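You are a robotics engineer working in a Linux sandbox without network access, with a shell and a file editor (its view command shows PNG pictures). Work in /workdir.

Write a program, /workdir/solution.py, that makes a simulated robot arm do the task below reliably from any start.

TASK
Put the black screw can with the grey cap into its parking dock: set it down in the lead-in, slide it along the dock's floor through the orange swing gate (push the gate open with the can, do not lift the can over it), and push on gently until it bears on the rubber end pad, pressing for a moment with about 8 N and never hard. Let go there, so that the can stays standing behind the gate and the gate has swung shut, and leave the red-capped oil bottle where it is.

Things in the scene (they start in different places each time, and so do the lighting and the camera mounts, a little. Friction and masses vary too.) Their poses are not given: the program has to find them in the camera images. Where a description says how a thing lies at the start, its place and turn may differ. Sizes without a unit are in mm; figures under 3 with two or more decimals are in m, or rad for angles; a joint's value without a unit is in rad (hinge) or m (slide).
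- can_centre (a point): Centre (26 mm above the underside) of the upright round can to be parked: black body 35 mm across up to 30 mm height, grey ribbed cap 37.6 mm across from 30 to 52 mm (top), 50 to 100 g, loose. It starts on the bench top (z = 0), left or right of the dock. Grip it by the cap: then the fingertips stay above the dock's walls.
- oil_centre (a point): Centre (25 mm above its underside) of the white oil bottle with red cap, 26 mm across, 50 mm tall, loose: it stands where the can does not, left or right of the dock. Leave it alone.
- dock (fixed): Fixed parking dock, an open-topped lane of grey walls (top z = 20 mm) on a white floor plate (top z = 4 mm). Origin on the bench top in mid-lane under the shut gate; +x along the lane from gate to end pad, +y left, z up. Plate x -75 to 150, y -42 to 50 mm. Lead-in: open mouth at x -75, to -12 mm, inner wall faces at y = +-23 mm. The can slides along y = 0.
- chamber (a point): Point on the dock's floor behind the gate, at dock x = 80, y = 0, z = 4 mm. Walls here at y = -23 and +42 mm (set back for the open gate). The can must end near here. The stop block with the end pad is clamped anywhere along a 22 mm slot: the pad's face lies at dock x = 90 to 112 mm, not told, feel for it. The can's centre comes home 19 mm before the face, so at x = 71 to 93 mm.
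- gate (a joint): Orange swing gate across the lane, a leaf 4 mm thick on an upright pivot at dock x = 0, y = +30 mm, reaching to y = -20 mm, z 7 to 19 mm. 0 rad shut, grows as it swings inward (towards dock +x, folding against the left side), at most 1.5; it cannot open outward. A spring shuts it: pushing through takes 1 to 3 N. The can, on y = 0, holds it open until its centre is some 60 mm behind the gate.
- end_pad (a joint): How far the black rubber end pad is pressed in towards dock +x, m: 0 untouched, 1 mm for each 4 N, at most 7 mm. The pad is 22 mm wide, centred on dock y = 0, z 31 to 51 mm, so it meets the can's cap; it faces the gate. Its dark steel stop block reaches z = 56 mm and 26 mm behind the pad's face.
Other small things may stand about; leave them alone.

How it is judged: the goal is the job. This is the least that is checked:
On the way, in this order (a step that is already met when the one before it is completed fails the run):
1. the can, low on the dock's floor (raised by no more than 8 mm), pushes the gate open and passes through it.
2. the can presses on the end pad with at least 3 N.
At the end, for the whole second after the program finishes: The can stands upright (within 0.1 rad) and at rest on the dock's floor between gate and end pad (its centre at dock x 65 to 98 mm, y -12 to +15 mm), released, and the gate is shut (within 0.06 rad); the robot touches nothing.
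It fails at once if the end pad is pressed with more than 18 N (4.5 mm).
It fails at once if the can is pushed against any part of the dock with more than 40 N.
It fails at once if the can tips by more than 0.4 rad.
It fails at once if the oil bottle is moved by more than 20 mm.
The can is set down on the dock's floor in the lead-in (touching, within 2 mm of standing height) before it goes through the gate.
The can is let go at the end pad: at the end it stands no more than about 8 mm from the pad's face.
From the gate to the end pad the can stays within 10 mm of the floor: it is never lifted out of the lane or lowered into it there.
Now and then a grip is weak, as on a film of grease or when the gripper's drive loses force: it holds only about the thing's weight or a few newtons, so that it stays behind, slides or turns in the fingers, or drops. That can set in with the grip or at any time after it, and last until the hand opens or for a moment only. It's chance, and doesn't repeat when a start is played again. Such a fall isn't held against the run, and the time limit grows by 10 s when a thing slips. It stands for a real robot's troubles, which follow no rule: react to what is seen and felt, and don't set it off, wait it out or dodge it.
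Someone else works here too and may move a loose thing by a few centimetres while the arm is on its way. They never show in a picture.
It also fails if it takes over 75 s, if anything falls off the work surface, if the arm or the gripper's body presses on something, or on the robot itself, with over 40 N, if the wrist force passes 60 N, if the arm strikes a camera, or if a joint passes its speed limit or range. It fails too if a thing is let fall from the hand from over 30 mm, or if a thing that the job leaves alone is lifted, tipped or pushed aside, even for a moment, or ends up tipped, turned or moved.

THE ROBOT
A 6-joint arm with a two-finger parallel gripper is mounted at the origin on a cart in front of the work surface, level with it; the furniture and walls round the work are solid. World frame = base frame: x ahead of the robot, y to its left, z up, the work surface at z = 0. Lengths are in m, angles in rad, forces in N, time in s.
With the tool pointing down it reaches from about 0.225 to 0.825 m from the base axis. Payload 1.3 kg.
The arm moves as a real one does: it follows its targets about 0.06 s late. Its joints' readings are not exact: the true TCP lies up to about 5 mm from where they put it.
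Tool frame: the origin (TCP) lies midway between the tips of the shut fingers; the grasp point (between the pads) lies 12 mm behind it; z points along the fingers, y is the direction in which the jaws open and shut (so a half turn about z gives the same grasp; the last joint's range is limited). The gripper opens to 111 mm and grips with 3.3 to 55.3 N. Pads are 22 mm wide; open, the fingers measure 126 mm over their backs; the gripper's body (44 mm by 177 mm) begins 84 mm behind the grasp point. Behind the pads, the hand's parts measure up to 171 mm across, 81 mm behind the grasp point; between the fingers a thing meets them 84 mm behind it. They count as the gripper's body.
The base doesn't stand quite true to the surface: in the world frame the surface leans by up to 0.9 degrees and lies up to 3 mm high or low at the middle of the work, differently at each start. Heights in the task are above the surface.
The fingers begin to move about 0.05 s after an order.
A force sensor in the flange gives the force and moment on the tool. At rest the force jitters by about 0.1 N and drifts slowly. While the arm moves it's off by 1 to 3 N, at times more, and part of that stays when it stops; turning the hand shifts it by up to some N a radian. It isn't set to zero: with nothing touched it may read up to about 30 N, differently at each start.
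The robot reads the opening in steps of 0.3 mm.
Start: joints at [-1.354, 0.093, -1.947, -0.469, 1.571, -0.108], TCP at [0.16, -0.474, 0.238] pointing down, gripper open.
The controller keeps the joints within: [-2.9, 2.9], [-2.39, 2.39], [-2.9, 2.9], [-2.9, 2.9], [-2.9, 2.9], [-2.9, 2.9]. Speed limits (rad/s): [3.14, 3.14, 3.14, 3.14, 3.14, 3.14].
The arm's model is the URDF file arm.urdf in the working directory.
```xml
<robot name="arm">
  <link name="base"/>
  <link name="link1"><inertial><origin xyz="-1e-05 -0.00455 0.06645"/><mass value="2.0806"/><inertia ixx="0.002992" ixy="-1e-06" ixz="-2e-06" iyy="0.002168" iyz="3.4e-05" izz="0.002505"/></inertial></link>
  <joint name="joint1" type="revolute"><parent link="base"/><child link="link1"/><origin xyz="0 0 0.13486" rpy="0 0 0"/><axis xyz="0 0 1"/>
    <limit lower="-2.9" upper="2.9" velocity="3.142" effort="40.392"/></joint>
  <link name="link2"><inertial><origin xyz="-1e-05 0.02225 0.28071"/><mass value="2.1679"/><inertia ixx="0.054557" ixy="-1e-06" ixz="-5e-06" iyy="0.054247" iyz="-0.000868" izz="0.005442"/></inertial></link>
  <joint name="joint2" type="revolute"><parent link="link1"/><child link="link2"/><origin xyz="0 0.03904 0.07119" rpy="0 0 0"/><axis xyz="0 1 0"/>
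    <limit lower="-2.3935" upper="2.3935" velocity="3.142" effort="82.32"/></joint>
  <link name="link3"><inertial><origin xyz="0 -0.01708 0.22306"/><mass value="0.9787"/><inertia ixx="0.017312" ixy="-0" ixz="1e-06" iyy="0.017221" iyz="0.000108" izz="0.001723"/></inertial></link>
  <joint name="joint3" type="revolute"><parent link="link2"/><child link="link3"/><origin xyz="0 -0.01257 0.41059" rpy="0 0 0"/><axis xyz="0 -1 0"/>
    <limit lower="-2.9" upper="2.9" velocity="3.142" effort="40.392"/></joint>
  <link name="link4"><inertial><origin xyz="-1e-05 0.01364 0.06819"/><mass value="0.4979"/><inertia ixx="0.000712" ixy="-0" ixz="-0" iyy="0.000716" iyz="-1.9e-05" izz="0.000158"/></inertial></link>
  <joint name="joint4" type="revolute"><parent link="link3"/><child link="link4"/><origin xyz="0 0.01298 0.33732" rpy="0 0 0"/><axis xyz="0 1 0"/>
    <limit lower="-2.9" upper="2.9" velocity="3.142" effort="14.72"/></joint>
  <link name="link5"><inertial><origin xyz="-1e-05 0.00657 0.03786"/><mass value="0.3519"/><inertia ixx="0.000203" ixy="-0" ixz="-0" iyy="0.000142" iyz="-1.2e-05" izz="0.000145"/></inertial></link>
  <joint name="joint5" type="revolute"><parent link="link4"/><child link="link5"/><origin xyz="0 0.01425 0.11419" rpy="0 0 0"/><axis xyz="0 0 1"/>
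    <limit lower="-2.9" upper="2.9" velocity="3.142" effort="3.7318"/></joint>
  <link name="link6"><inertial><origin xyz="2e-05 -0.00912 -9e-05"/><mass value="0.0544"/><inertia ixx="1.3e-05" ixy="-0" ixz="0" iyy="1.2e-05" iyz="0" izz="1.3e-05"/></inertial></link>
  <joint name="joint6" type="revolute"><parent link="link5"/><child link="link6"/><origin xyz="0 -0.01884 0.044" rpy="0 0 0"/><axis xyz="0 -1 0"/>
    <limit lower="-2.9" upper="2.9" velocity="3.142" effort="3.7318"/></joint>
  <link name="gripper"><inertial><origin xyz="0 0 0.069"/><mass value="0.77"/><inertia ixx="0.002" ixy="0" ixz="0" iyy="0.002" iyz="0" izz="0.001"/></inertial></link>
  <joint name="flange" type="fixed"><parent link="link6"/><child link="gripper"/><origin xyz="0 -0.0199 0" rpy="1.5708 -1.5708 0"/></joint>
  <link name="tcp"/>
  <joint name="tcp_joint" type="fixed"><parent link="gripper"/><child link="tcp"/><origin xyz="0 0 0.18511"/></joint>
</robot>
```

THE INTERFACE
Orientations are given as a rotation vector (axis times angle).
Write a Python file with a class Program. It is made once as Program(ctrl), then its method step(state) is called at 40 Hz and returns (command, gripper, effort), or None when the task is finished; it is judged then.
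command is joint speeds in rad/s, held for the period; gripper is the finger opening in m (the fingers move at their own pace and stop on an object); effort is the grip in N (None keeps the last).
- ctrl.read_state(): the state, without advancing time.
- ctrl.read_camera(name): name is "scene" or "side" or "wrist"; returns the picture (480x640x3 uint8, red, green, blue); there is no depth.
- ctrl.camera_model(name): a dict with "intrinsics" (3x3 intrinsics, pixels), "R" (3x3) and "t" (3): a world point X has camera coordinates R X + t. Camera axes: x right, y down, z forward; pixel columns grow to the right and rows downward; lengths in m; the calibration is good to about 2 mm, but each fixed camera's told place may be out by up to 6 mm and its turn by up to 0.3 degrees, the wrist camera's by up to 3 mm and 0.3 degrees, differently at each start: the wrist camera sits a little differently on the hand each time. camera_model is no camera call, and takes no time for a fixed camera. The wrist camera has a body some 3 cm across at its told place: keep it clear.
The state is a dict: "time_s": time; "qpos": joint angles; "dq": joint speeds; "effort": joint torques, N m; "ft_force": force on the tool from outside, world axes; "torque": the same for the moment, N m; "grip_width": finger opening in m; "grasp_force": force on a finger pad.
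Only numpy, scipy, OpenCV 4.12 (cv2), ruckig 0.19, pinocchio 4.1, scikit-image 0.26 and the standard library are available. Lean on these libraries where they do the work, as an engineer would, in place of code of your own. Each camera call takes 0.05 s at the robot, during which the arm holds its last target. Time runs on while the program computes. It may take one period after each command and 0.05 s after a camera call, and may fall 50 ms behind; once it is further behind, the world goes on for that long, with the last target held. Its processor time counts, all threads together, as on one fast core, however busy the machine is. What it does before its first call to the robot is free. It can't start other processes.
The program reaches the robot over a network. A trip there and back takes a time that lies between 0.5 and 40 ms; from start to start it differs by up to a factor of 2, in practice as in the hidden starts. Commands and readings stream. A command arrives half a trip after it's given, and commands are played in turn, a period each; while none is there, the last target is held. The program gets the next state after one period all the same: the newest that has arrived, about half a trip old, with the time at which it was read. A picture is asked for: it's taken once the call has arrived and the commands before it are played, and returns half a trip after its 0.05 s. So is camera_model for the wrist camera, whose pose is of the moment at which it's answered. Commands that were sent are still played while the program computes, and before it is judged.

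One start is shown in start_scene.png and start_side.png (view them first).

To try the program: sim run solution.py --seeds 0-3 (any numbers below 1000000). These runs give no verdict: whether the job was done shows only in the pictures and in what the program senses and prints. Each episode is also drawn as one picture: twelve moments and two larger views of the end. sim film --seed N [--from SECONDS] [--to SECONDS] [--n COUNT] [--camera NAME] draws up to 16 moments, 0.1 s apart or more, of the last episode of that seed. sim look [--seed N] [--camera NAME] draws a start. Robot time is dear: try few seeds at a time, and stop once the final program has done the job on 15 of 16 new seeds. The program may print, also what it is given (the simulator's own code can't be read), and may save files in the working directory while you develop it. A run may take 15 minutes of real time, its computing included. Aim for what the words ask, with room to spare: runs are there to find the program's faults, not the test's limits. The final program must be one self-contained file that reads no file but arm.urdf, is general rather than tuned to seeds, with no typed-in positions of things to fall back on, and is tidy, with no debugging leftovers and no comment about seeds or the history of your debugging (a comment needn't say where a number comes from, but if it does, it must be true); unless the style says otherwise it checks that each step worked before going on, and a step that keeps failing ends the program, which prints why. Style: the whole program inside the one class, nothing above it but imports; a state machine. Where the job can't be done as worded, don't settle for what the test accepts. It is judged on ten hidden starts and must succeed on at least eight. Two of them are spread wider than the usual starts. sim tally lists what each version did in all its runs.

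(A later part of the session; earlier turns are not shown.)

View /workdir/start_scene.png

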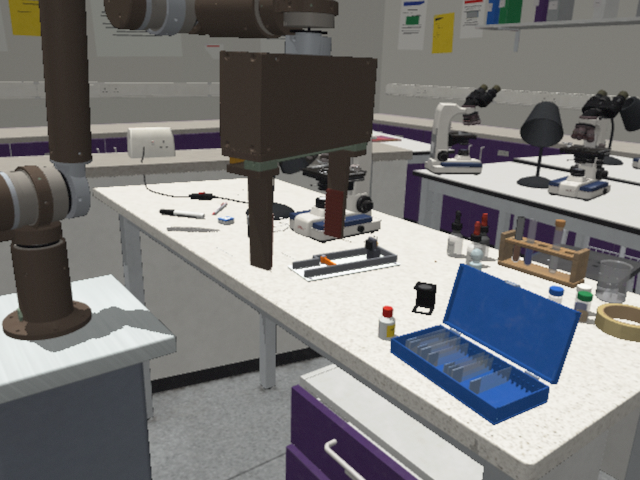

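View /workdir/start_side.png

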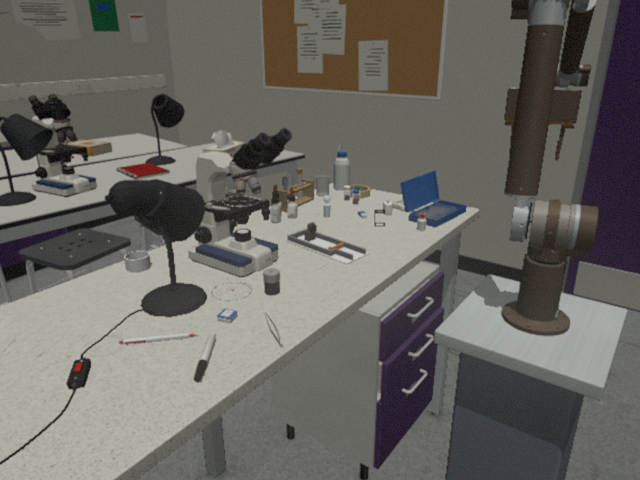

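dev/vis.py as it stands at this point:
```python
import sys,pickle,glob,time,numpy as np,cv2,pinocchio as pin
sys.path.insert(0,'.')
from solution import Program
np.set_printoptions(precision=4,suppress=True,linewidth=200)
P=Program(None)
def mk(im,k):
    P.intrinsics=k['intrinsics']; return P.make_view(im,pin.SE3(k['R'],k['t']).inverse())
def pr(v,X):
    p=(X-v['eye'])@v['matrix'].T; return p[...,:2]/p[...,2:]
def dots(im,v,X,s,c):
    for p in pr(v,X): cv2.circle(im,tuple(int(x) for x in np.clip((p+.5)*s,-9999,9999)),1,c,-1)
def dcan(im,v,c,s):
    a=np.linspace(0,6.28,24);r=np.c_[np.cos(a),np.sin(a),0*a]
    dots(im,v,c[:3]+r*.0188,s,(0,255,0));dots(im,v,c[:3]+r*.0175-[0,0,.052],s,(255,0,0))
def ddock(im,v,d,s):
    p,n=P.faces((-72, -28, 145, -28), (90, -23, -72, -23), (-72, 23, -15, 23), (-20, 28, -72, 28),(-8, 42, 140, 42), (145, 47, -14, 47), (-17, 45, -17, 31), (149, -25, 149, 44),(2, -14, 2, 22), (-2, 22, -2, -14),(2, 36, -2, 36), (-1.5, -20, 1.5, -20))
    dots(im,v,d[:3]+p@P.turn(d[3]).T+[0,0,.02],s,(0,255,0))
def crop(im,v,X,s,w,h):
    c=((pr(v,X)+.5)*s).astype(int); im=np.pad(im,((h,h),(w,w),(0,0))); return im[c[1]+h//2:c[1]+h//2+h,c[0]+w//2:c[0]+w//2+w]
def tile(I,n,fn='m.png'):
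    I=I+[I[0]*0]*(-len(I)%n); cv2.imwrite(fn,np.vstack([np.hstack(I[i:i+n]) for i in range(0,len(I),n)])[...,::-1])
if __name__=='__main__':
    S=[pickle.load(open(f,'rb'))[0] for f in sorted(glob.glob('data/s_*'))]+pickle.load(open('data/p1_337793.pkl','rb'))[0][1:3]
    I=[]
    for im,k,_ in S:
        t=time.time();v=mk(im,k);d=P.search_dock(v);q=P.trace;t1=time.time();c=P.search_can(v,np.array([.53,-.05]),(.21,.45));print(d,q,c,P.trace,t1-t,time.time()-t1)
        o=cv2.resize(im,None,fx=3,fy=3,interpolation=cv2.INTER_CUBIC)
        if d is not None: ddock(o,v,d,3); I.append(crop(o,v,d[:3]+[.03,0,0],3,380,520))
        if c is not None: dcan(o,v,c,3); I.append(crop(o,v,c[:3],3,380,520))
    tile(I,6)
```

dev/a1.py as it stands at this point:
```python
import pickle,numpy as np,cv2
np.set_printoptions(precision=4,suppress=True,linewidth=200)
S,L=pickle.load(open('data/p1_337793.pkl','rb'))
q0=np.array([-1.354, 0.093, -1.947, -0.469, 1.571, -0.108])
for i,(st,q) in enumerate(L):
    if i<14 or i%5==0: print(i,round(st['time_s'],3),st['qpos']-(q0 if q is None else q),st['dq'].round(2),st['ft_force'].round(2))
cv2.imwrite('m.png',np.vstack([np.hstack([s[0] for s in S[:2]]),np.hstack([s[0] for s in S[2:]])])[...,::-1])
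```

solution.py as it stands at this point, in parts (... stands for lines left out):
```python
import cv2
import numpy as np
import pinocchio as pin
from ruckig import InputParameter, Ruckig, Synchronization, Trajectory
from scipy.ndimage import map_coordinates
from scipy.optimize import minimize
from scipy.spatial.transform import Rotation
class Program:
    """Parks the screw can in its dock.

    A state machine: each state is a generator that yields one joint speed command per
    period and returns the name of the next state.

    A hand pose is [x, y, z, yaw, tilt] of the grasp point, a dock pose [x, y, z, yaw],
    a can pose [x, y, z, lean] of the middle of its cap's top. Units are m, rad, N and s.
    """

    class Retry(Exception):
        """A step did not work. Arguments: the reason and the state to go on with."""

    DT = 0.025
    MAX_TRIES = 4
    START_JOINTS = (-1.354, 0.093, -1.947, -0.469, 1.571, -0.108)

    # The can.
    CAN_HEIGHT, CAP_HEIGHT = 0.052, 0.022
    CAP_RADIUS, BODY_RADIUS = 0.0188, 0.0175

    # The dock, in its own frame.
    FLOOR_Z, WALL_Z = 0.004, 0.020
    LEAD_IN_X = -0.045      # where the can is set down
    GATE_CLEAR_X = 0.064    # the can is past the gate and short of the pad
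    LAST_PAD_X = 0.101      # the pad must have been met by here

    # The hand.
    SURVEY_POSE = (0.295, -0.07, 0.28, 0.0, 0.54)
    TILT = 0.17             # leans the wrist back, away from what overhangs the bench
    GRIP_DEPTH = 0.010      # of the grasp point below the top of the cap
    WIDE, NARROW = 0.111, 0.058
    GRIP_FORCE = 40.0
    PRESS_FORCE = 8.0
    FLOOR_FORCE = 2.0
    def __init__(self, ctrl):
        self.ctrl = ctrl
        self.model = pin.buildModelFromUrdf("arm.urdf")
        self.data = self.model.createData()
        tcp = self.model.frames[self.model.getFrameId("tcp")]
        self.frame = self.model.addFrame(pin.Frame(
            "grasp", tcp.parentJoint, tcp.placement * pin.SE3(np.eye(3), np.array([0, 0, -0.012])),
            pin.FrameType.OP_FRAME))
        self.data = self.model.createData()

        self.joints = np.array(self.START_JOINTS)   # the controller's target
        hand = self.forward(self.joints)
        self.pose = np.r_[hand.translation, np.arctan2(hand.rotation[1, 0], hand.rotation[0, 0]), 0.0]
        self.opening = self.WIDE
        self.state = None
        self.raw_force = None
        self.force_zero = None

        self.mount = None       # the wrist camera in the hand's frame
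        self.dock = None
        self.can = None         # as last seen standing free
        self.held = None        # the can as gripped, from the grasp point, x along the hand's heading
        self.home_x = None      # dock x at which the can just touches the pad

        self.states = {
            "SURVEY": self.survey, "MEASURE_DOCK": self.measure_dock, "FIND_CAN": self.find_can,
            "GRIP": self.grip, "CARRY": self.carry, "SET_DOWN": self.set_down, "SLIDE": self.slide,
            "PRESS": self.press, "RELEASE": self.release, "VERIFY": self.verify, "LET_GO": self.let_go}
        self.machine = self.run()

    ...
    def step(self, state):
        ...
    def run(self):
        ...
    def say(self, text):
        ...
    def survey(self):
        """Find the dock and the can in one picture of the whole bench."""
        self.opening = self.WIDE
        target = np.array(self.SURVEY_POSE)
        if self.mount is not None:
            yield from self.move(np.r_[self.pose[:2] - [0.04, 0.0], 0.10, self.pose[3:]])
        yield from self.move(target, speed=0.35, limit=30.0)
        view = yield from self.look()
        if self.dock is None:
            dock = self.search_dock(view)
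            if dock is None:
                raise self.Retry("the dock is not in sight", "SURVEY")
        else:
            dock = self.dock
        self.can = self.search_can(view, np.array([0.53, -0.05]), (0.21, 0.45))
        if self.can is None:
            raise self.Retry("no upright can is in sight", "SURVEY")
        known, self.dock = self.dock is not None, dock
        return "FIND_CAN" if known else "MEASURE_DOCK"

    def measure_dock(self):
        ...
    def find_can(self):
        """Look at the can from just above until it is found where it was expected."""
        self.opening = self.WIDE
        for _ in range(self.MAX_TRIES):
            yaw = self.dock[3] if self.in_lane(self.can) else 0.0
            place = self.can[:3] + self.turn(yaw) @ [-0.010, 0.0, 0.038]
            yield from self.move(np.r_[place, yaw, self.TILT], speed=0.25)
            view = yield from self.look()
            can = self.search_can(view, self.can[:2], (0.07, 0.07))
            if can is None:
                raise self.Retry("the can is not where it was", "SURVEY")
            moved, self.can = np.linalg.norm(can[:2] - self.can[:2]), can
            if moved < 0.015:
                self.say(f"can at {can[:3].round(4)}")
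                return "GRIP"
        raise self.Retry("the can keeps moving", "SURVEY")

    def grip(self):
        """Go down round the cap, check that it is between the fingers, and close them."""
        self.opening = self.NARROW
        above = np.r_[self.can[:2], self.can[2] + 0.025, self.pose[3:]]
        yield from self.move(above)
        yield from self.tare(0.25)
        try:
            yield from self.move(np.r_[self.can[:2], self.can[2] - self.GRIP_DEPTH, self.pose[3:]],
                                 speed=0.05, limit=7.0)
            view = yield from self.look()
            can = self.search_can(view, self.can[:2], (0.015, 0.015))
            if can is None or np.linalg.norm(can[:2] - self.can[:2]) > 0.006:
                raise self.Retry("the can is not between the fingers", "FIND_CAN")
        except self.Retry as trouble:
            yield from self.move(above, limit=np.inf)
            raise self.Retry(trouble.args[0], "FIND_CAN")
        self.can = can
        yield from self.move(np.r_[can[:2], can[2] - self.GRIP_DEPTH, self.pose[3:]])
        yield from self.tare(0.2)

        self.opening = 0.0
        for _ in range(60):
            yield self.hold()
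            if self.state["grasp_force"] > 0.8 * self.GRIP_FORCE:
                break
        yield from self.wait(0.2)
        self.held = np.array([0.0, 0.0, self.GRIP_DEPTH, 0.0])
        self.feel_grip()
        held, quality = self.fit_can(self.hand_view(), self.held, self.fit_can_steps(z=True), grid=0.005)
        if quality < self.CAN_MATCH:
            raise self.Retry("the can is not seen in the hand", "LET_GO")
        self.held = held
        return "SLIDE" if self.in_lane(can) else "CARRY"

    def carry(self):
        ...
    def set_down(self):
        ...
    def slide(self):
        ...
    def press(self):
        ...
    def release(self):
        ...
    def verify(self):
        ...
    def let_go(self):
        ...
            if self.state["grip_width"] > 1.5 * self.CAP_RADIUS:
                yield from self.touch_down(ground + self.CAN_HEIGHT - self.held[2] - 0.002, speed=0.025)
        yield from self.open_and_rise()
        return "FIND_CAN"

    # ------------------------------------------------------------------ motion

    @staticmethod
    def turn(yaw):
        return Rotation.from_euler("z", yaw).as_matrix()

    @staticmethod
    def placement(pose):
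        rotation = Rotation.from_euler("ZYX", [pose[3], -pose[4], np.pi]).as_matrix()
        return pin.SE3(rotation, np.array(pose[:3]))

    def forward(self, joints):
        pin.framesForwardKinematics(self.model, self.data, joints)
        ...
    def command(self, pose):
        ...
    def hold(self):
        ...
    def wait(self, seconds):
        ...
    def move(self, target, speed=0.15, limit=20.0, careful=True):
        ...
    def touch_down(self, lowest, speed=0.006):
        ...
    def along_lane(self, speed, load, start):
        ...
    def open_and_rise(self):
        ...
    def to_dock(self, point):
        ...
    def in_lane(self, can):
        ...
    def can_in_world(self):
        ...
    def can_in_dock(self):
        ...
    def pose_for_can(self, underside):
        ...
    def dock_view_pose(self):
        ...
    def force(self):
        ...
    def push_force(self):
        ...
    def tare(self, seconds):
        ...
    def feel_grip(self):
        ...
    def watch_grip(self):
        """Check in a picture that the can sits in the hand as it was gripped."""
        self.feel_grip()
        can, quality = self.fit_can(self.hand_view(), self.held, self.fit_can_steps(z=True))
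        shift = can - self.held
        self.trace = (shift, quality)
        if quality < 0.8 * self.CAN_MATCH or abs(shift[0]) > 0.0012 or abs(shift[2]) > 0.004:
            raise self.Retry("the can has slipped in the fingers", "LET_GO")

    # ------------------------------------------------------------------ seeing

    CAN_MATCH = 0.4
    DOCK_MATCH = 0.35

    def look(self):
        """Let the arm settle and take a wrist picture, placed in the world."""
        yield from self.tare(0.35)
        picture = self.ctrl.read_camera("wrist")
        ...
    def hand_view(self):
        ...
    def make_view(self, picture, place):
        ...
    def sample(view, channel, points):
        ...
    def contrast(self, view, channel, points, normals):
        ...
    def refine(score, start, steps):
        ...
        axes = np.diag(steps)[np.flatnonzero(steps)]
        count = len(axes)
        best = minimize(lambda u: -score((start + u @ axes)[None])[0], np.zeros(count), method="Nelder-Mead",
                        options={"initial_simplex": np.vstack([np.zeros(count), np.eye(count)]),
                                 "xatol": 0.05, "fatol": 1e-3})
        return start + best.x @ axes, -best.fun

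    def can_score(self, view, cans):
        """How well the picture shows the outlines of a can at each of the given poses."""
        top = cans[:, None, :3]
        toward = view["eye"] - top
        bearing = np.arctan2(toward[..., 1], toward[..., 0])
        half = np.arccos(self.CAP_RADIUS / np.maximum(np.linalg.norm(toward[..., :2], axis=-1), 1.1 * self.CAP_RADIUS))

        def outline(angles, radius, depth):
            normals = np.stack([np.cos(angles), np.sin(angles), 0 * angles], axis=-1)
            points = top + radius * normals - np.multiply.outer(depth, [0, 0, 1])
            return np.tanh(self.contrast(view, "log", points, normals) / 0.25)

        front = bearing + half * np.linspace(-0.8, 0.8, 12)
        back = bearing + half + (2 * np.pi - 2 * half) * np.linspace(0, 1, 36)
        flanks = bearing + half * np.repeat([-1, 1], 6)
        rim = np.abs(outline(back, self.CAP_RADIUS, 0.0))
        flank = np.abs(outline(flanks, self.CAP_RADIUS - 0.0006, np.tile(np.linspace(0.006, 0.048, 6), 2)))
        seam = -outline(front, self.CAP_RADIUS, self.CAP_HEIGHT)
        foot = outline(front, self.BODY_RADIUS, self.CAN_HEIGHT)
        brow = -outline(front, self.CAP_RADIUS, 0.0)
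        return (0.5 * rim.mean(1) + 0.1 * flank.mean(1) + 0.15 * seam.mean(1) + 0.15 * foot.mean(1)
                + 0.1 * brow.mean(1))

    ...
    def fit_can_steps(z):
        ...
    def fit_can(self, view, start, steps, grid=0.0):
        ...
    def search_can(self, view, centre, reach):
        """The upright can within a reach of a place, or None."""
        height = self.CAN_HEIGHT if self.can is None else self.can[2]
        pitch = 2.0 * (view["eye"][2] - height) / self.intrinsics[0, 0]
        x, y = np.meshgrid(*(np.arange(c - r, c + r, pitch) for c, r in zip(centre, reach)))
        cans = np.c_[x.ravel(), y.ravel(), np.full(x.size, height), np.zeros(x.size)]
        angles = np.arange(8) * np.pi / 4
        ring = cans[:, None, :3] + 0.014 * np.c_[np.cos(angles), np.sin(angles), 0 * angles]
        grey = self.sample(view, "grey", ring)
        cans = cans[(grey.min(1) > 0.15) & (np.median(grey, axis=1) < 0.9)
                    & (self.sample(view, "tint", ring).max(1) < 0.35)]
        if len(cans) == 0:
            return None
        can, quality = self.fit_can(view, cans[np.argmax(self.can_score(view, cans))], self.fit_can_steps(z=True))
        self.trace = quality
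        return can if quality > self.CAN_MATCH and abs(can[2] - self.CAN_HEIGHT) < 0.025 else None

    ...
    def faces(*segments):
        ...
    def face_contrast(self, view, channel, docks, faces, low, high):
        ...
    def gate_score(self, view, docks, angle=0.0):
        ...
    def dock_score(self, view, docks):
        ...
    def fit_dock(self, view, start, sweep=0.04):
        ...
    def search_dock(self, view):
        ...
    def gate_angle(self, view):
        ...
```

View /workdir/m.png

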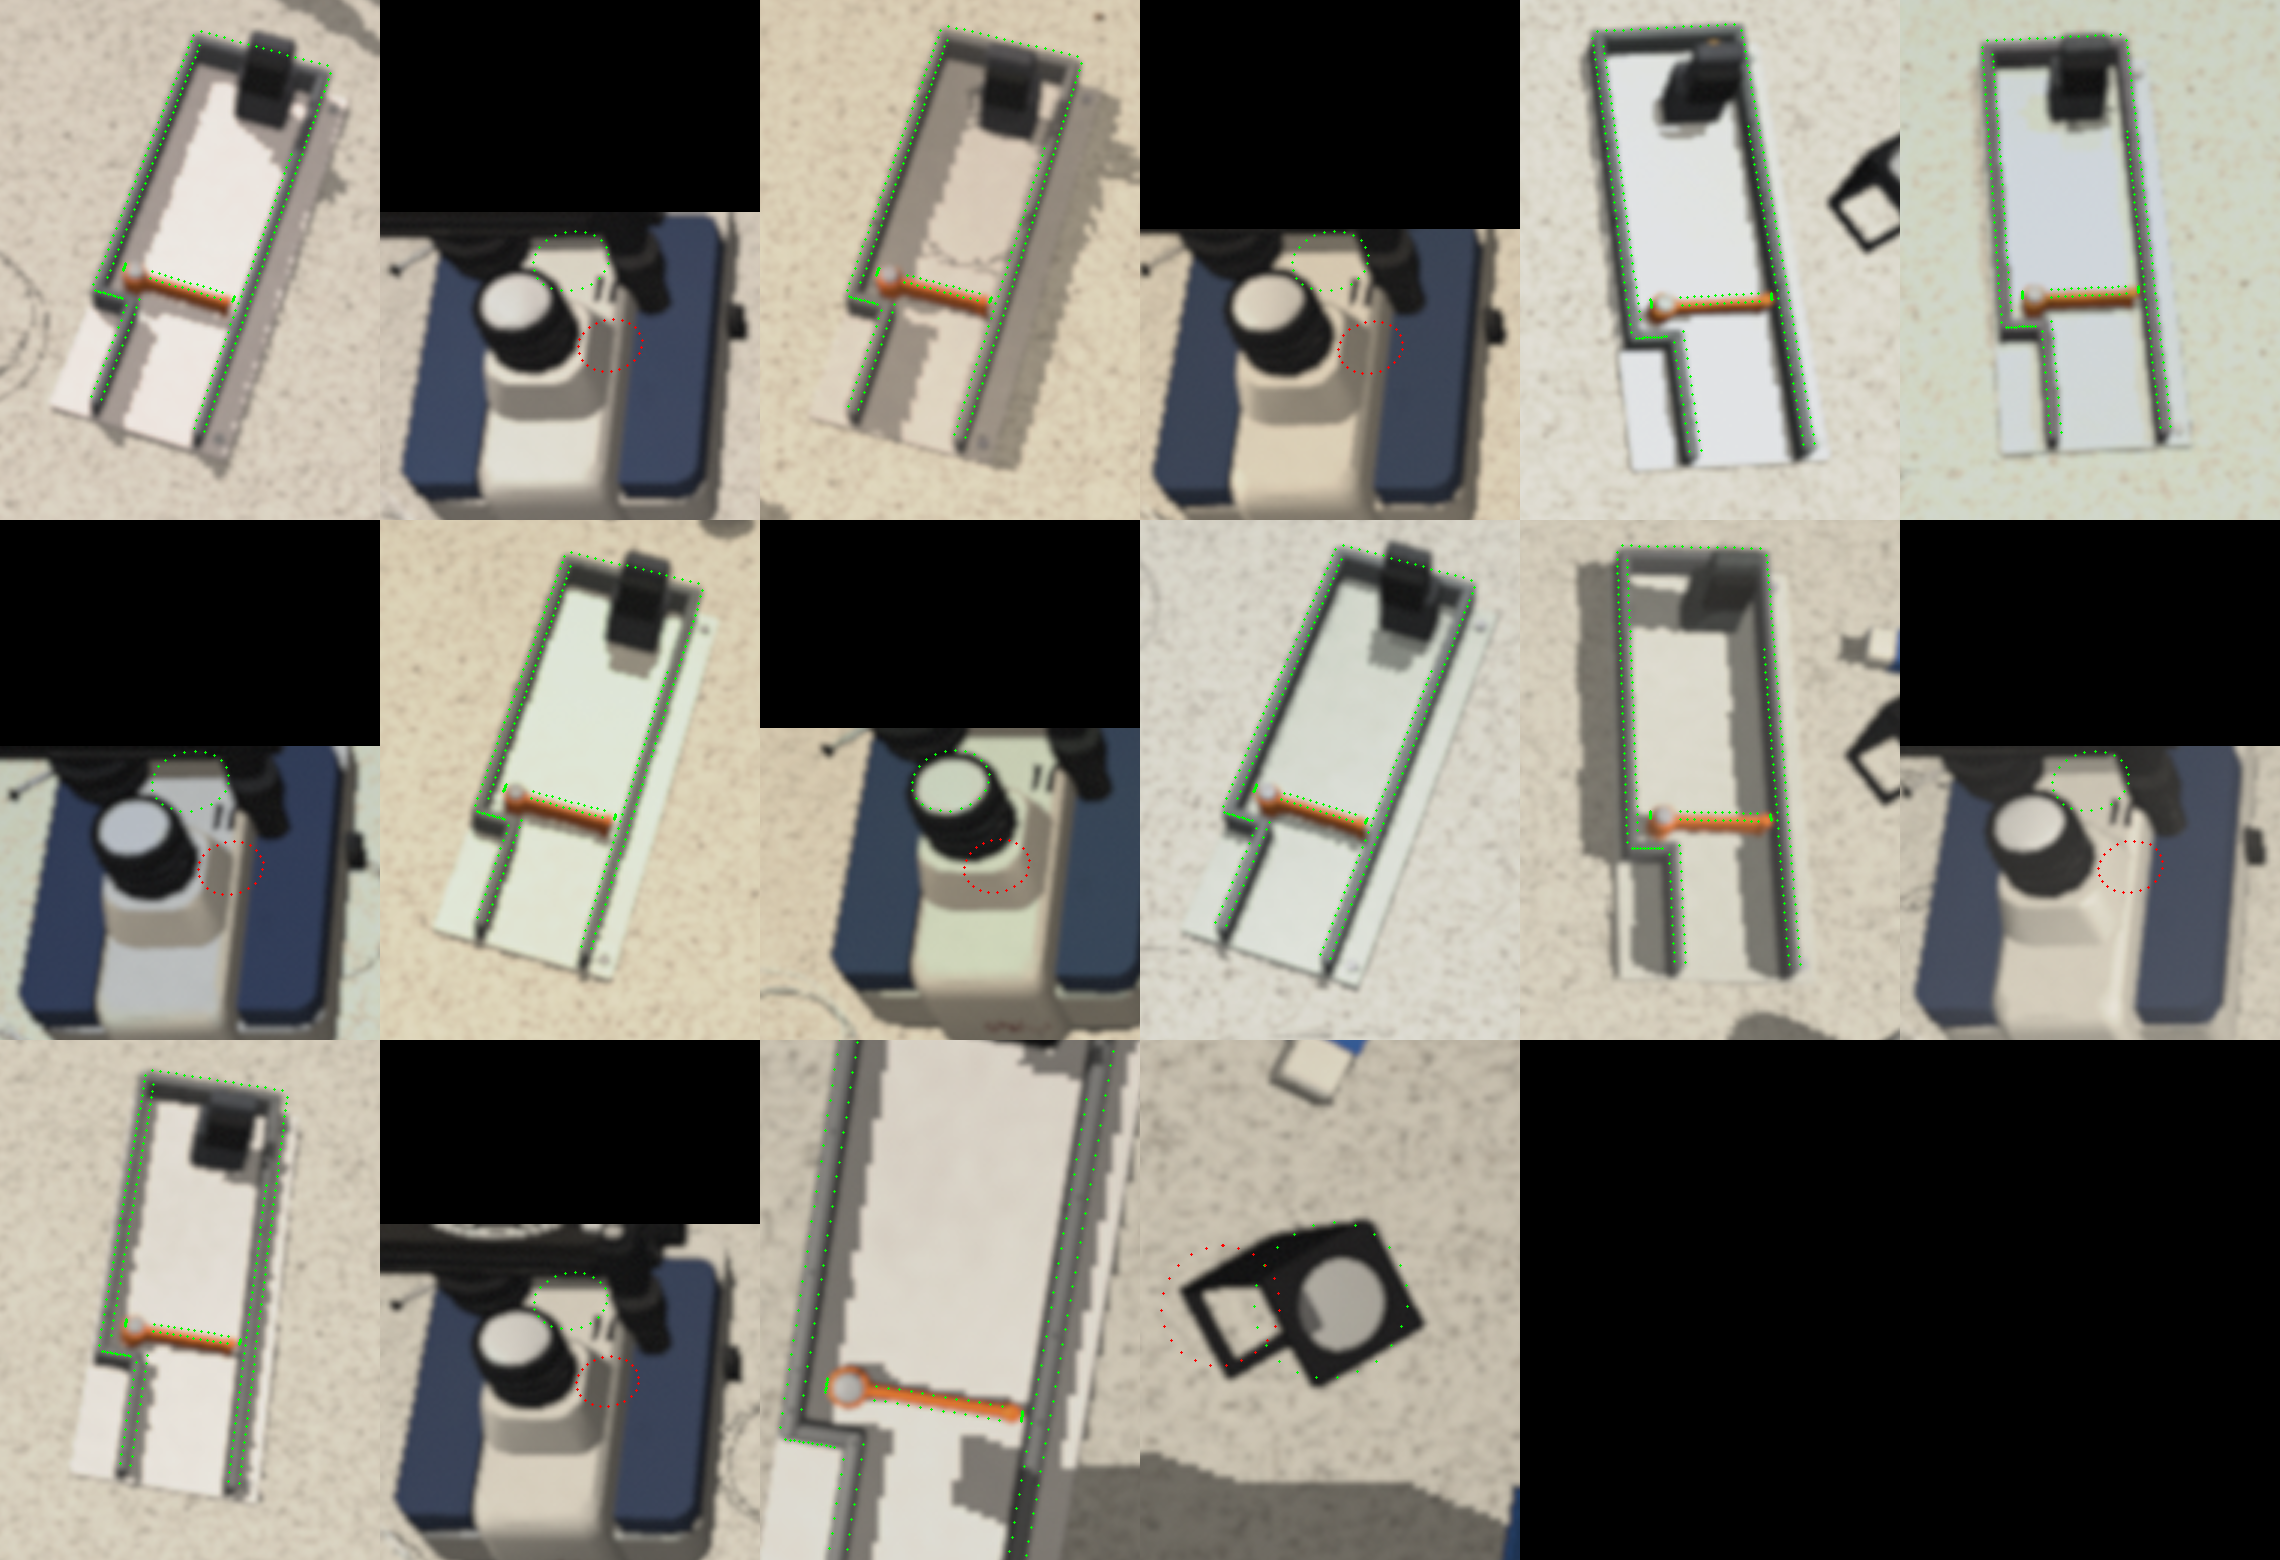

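```bash
cd /workdir; python - <<'E'
s=open('solution.py').read()
s=s.replace('''        rim = np.abs(outline(back, self.CAP_RADIUS, 0.0))
        flank = np.abs(outline(flanks, self.CAP_RADIUS - 0.0006, np.tile(np.linspace(0.006, 0.048, 6), 2)))
''','''        rim = outline(back, self.CAP_RADIUS, 0.0)
        rim = np.maximum(rim, -0.5 * rim)   # the cap is mostly darker than what is behind it
        flank = outline(flanks, self.CAP_RADIUS - 0.0006, np.tile(np.linspace(0.006, 0.048, 6), 2))
''')
s=s.replace('''        ring = cans[:, None, :3] + 0.014 * np.c_[np.cos(angles), np.sin(angles), 0 * angles]
        grey = self.sample(view, "grey", ring)
        cans = cans[(grey.min(1) > 0.15) & (np.median(grey, axis=1) < 0.9)
                    & (self.sample(view, "tint", ring).max(1) < 0.35)]
''','''        ring = np.c_[np.cos(angles), np.sin(angles), 0 * angles]
        cans = cans[self.sample(view, "grey", cans[:, :3]) < 0.9]
        cap = self.sample(view, "grey", cans[:, None, :3] + 0.014 * ring)
        cans = cans[(cap.min(1) > np.maximum(0.15, 0.4 * cap.max(1))) & (cap.max(1) < 0.9)]
        cans = cans[self.sample(view, "tint", cans[:, None, :3] + 0.014 * ring).max(1) < 0.35]
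''')
open('solution.py','w').write(s)
E
sed -i 's/if d is not None: ddock.*//; s/crop(o,v,c\[:3\],3,380,520)/cv2.resize(crop(o,v,c[:3],3,200,200),None,fx=2,fy=2)/; s/tile(I,6)/tile(I,4)/' dev/vis.py; python dev/vis.py
```

View /workdir/m.png

```text
[ 0.5802 -0.0995 -0.0031 -0.3269] 0.6688314080238342 None 0.6150414943695068 0.4843740463256836 0.2675669193267822
[ 0.5655 -0.064   0.0051 -0.2776] 0.5957688093185425 None 0.7098287343978882 0.539543867111206 0.2114112377166748
[ 0.4881 -0.222  -0.0013  0.0621] 0.7888705730438232 [0.4359 0.1524 0.0354 0.    ] 0.6562156081199646 0.5461618900299072 0.24818944931030273
[ 0.5453 -0.1274 -0.0053  0.0578] 0.737745463848114 None 0.7183834314346313 0.5529758930206299 0.23645567893981934
[ 0.5953 -0.1131  0.0007 -0.2969] 0.686508059501648 [0.5391 0.1064 0.0366 0.    ] 0.6219618916511536 0.3387470245361328 0.14206910133361816
[ 0.564  -0.0286  0.0064 -0.3228] 0.6380700469017029 None 0.7240725755691528 0.4090456962585449 0.2927892208099365
[ 0.5028 -0.2137  0.0009 -0.0203] 0.632880449295044 [ 0.3808 -0.2858  0.0341  0.    ] 0.6185506582260132 0.5091392993927002 0.39898228645324707
[ 0.5077 -0.1461 -0.0044 -0.1713] 0.5889869332313538 [ 0.3899 -0.3172  0.027   0.    ] 0.6329418420791626 0.3743863105773926 0.15165376663208008
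[ 0.5074 -0.1457 -0.0018 -0.1642] 0.6255255341529846 [ 0.54   -0.2907  0.0587  0.    ] 0.5142211318016052 0.3170642852783203 2.802781820297241
```

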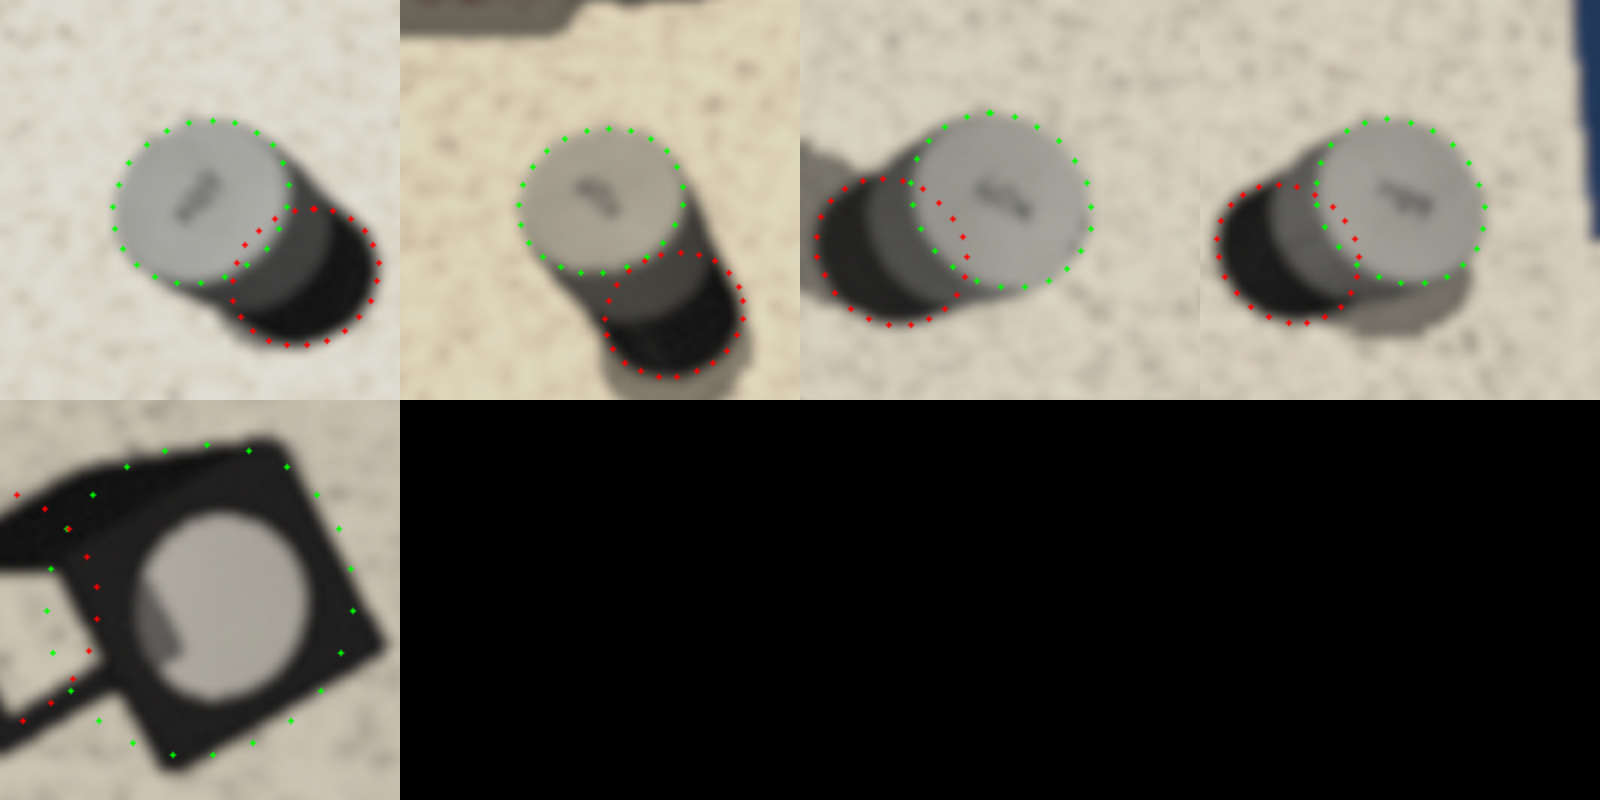

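```bash
cd /workdir; python - <<'E'
s=open('solution.py').read()
a=s.index('    def can_score'); b=s.index('    @staticmethod\n    def faces')
s=s[:a]+'''    def can_score(self, view, tops):
        """How well the picture shows the outlines of an upright can at each of the given places."""
        top = tops[:, None]
        toward = view["eye"] - top
        bearing = np.arctan2(toward[..., 1], toward[..., 0])
        distance = np.maximum(np.linalg.norm(toward[..., :2], axis=-1), 1.1 * self.CAP_RADIUS)
        half = np.arccos(self.CAP_RADIUS / distance)    # half the angle of the side that is seen

        def outline(angles, radius, depth):
            normals = np.stack([np.cos(angles), np.sin(angles), 0 * angles], axis=-1)
            points = top + radius * normals - np.multiply.outer(depth, [0, 0, 1])
            return np.tanh(self.contrast(view, "grey", points, normals) / 0.25)

        front = bearing + half * np.linspace(-0.8, 0.8, 12)
        back = bearing + half + (2 * np.pi - 2 * half) * np.linspace(0, 1, 36)
        flanks = bearing + half * np.repeat([-1, 1], 6)
        rim = outline(back, self.RIM_RADIUS, 0.0)
        rim = np.maximum(rim, -0.5 * rim)   # the cap is mostly darker than what is behind it
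        brow = -outline(front, self.RIM_RADIUS, 0.0)
        flank = outline(flanks, self.RIM_RADIUS, np.tile(np.linspace(0.006, 0.048, 6), 2))
        seam = -outline(front, self.CAP_RADIUS, self.CAP_HEIGHT)
        foot = outline(front, self.BODY_RADIUS, self.CAN_HEIGHT)
        return 0.45 * rim.mean(1) + 0.2 * brow.mean(1) + 0.1 * (flank + seam).mean(1) + 0.15 * foot.mean(1)

    def plain_cap(self, view, tops):
        """Whether the picture shows a plain grey disc at each of the given places."""
        angles = np.arange(12) * np.pi / 6
        ring = tops[:, None] + np.c_[np.cos(angles), np.sin(angles), 0 * angles] * np.tile([[0.014], [0.010]], (6, 1))
        grey = self.sample(view, "grey", ring)
        return ((grey.min(1) > np.maximum(0.15, 0.35 * grey.max(1))) & (np.median(grey, axis=1) < 0.92)
                & (self.sample(view, "tint", ring).max(1) < 0.35))

    def fit_can(self, view, start, free_height=True):
        """The can's place near a start, or None if there is no can."""
        top, quality = self.refine(lambda tops: self.can_score(view, tops), start,
                                   np.array([0.001, 0.001, 0.002 * free_height]))
        self.trace = (top, quality)
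        return top if quality > self.CAN_MATCH and self.plain_cap(view, top[None])[0] else None

    def search_can(self, view, centre, reach, free_height=True):
        """The upright can within a reach (in x and y) of a place, or None."""
        pitch = 2.0 * (view["eye"][2] - centre[2]) / self.intrinsics[0, 0]
        x, y = np.meshgrid(*(np.arange(c - r, c + r, pitch) for c, r in zip(centre, reach)))
        tops = np.c_[x.ravel(), y.ravel(), np.full(x.size, centre[2])]
        tops = tops[self.sample(view, "grey", tops) < 0.92]
        tops = tops[self.plain_cap(view, tops)]
        if len(tops) == 0:
            return None
        top = self.fit_can(view, tops[np.argmax(self.can_score(view, tops))], free_height)
        return top if top is not None and abs(top[2] - centre[2]) < 0.02 else None

'''+s[b:]
s=s.replace("    CAP_RADIUS, BODY_RADIUS = 0.0188, 0.0175\n","    CAP_RADIUS, BODY_RADIUS = 0.0188, 0.0175\n    RIM_RADIUS = 0.0178     # of the cap's flat top\n")
s=s.replace("a can pose [x, y, z, lean] of the middle of its cap's top","the can's place the middle of its cap's top")
s=s.replace("self.search_can(view, np.array([0.53, -0.05]), (0.21, 0.45))","self.search_can(view, np.array([0.53, -0.05, dock[2] + self.CAN_HEIGHT]), (0.21, 0.45), False)")
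s=s.replace("search_can(view, self.can[:2],","search_can(view, self.can,")
s=s.replace("np.array([0.0, 0.0, self.GRIP_DEPTH, 0.0])","np.array([0.0, 0.0, self.GRIP_DEPTH])")
s=s.replace('''held, quality = self.fit_can(self.hand_view(), self.held, self.fit_can_steps(z=True), grid=0.005)
        if quality < self.CAN_MATCH:''','''held = self.search_can(self.hand_view(), self.held, (0.008, 0.008))
        if held is None:''')
s=s.replace('''        can, quality = self.fit_can(self.hand_view(), self.held, self.fit_can_steps(z=True))
        shift = can - self.held
        self.trace = (shift, quality)
        if quality < 0.8 * self.CAN_MATCH or abs(shift[0]) > 0.0012 or abs(shift[2]) > 0.004:''','''        can = self.fit_can(self.hand_view(), self.held)
        if can is None or abs(can[0] - self.held[0]) > 0.002 or abs(can[2] - self.held[2]) > 0.006:''')
s=s.replace("can[:3]","can").replace("held[:3]","held").replace("CAN_MATCH = 0.4","CAN_MATCH = 0.25")
s=s.replace('''        self.home_x = None ''','''        self.intrinsics = None\n        self.home_x = None ''')
open('solution.py','w').write(s)
E
cat > dev/t1.py <<'E'
from vis import *
S=[pickle.load(open(f,'rb'))[0] for f in sorted(glob.glob('data/s_*'))]+pickle.load(open('data/p1_337793.pkl','rb'))[0][1:3]
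for im,k,_ in S:
    v=mk(im,k);d=P.search_dock(v);c=P.search_can(v,np.array([.53,-.05,.052+d[2]]),(.21,.45),False);print(d[2].round(4),c,P.trace[1])
    if c is None: continue
    print('  free',P.fit_can(v,c))
    # best impostor
    c0=c; pc=P.plain_cap; P.plain_cap=lambda v,t: pc(v,t)&(np.linalg.norm(t-c0,axis=1)>.04); P.search_can(v,np.array([.53,-.05,.052+d[2]]),(.21,.45),False); print('  other',P.trace); del P.plain_cap
E
python dev/t1.py
cat > dev/rec.py <<'E'
import pickle, numpy as np
_ns={}; exec(open('solution.py').read(),_ns)
class Program(_ns['Program']):
    def __init__(s,c):
        super().__init__(c); s.log=[]; s.views=[]; s.fits=[]; s.texts=[]
        s.fn='data/r_%d.pkl'%(c.camera_model('scene')['t'][0]*-1e6); print(s.fn)
    def say(s,t): super().say(t); s.texts.append((s.state['time_s'],t))
    def make_view(s,p,place):
        s.views.append((s.state['time_s'],p,place.homogeneous.copy(),s.intrinsics,s.texts[-1][1])); return super().make_view(p,place)
    def fit_can(s,v,*a):
        r=super().fit_can(v,*a); s.fits.append((len(s.views)-1,s.trace if hasattr(s,'trace') else (r,0),None if s.held is None else s.held.copy())); return r
    def step(s,st):
        try: r=super().step(st)
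        except Exception:
            import traceback; traceback.print_exc(); r=None
        s.log.append((st,s.pose.copy(),s.joints.copy(),s.force_zero.copy()))
        if r is None: pickle.dump(dict(log=s.log,views=s.views,fits=s.fits,texts=s.texts,dock=s.dock),open(s.fn,'wb'))
        return r
E
```

```text
-0.0031 [0.3907 0.1811 0.0489] 0.5669364929199219
  free [0.3932 0.187  0.039 ]
  other (array([ 0.6414, -0.4101,  0.0489]), np.float64(0.3210926353931427))
0.0051 [ 0.4408 -0.302   0.0571] 0.5303536057472229
  free [ 0.444  -0.3067  0.049 ]
  other (array([ 0.5628, -0.0418,  0.0571]), np.float64(0.31605133414268494))
-0.0013 [0.4306 0.1447 0.0507] 0.620463490486145
  free [0.4317 0.1462 0.0478]
  other (array([ 0.5412, -0.3019,  0.0507]), np.float64(0.5637643933296204))
-0.0053 [ 0.4908 -0.3408  0.0467] 0.6012123227119446
  free [ 0.4929 -0.3436  0.0425]
  other (array([0.6635, 0.3352, 0.0467]), np.float64(0.3089427649974823))
0.0007 [0.5297 0.0998 0.0527] 0.5770721435546875
  free [0.5319 0.1014 0.049 ]
  other (array([ 0.727 , -0.4855,  0.0527]), np.float64(0.3015589714050293))
0.0064 [0.4456 0.2731 0.0584] 0.5433136224746704
  free [0.4516 0.2852 0.0439]
  other (array([0.6661, 0.3349, 0.0584]), np.float64(0.3003634512424469))
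0.0009 [ 0.3765 -0.2763  0.0529] 0.5575687885284424
  free [ 0.3784 -0.2803  0.0455]
  other (array([ 0.5371, -0.3006,  0.0529]), np.float64(0.4670095443725586))
-0.0044 [ 0.3847 -0.306   0.0476] 0.592549741268158
  free [ 0.3864 -0.3094  0.0414]
  other (array([ 0.7187, -0.4673,  0.0476]), np.float64(0.32040491700172424))
-0.0018 None 0.19759014248847961
```

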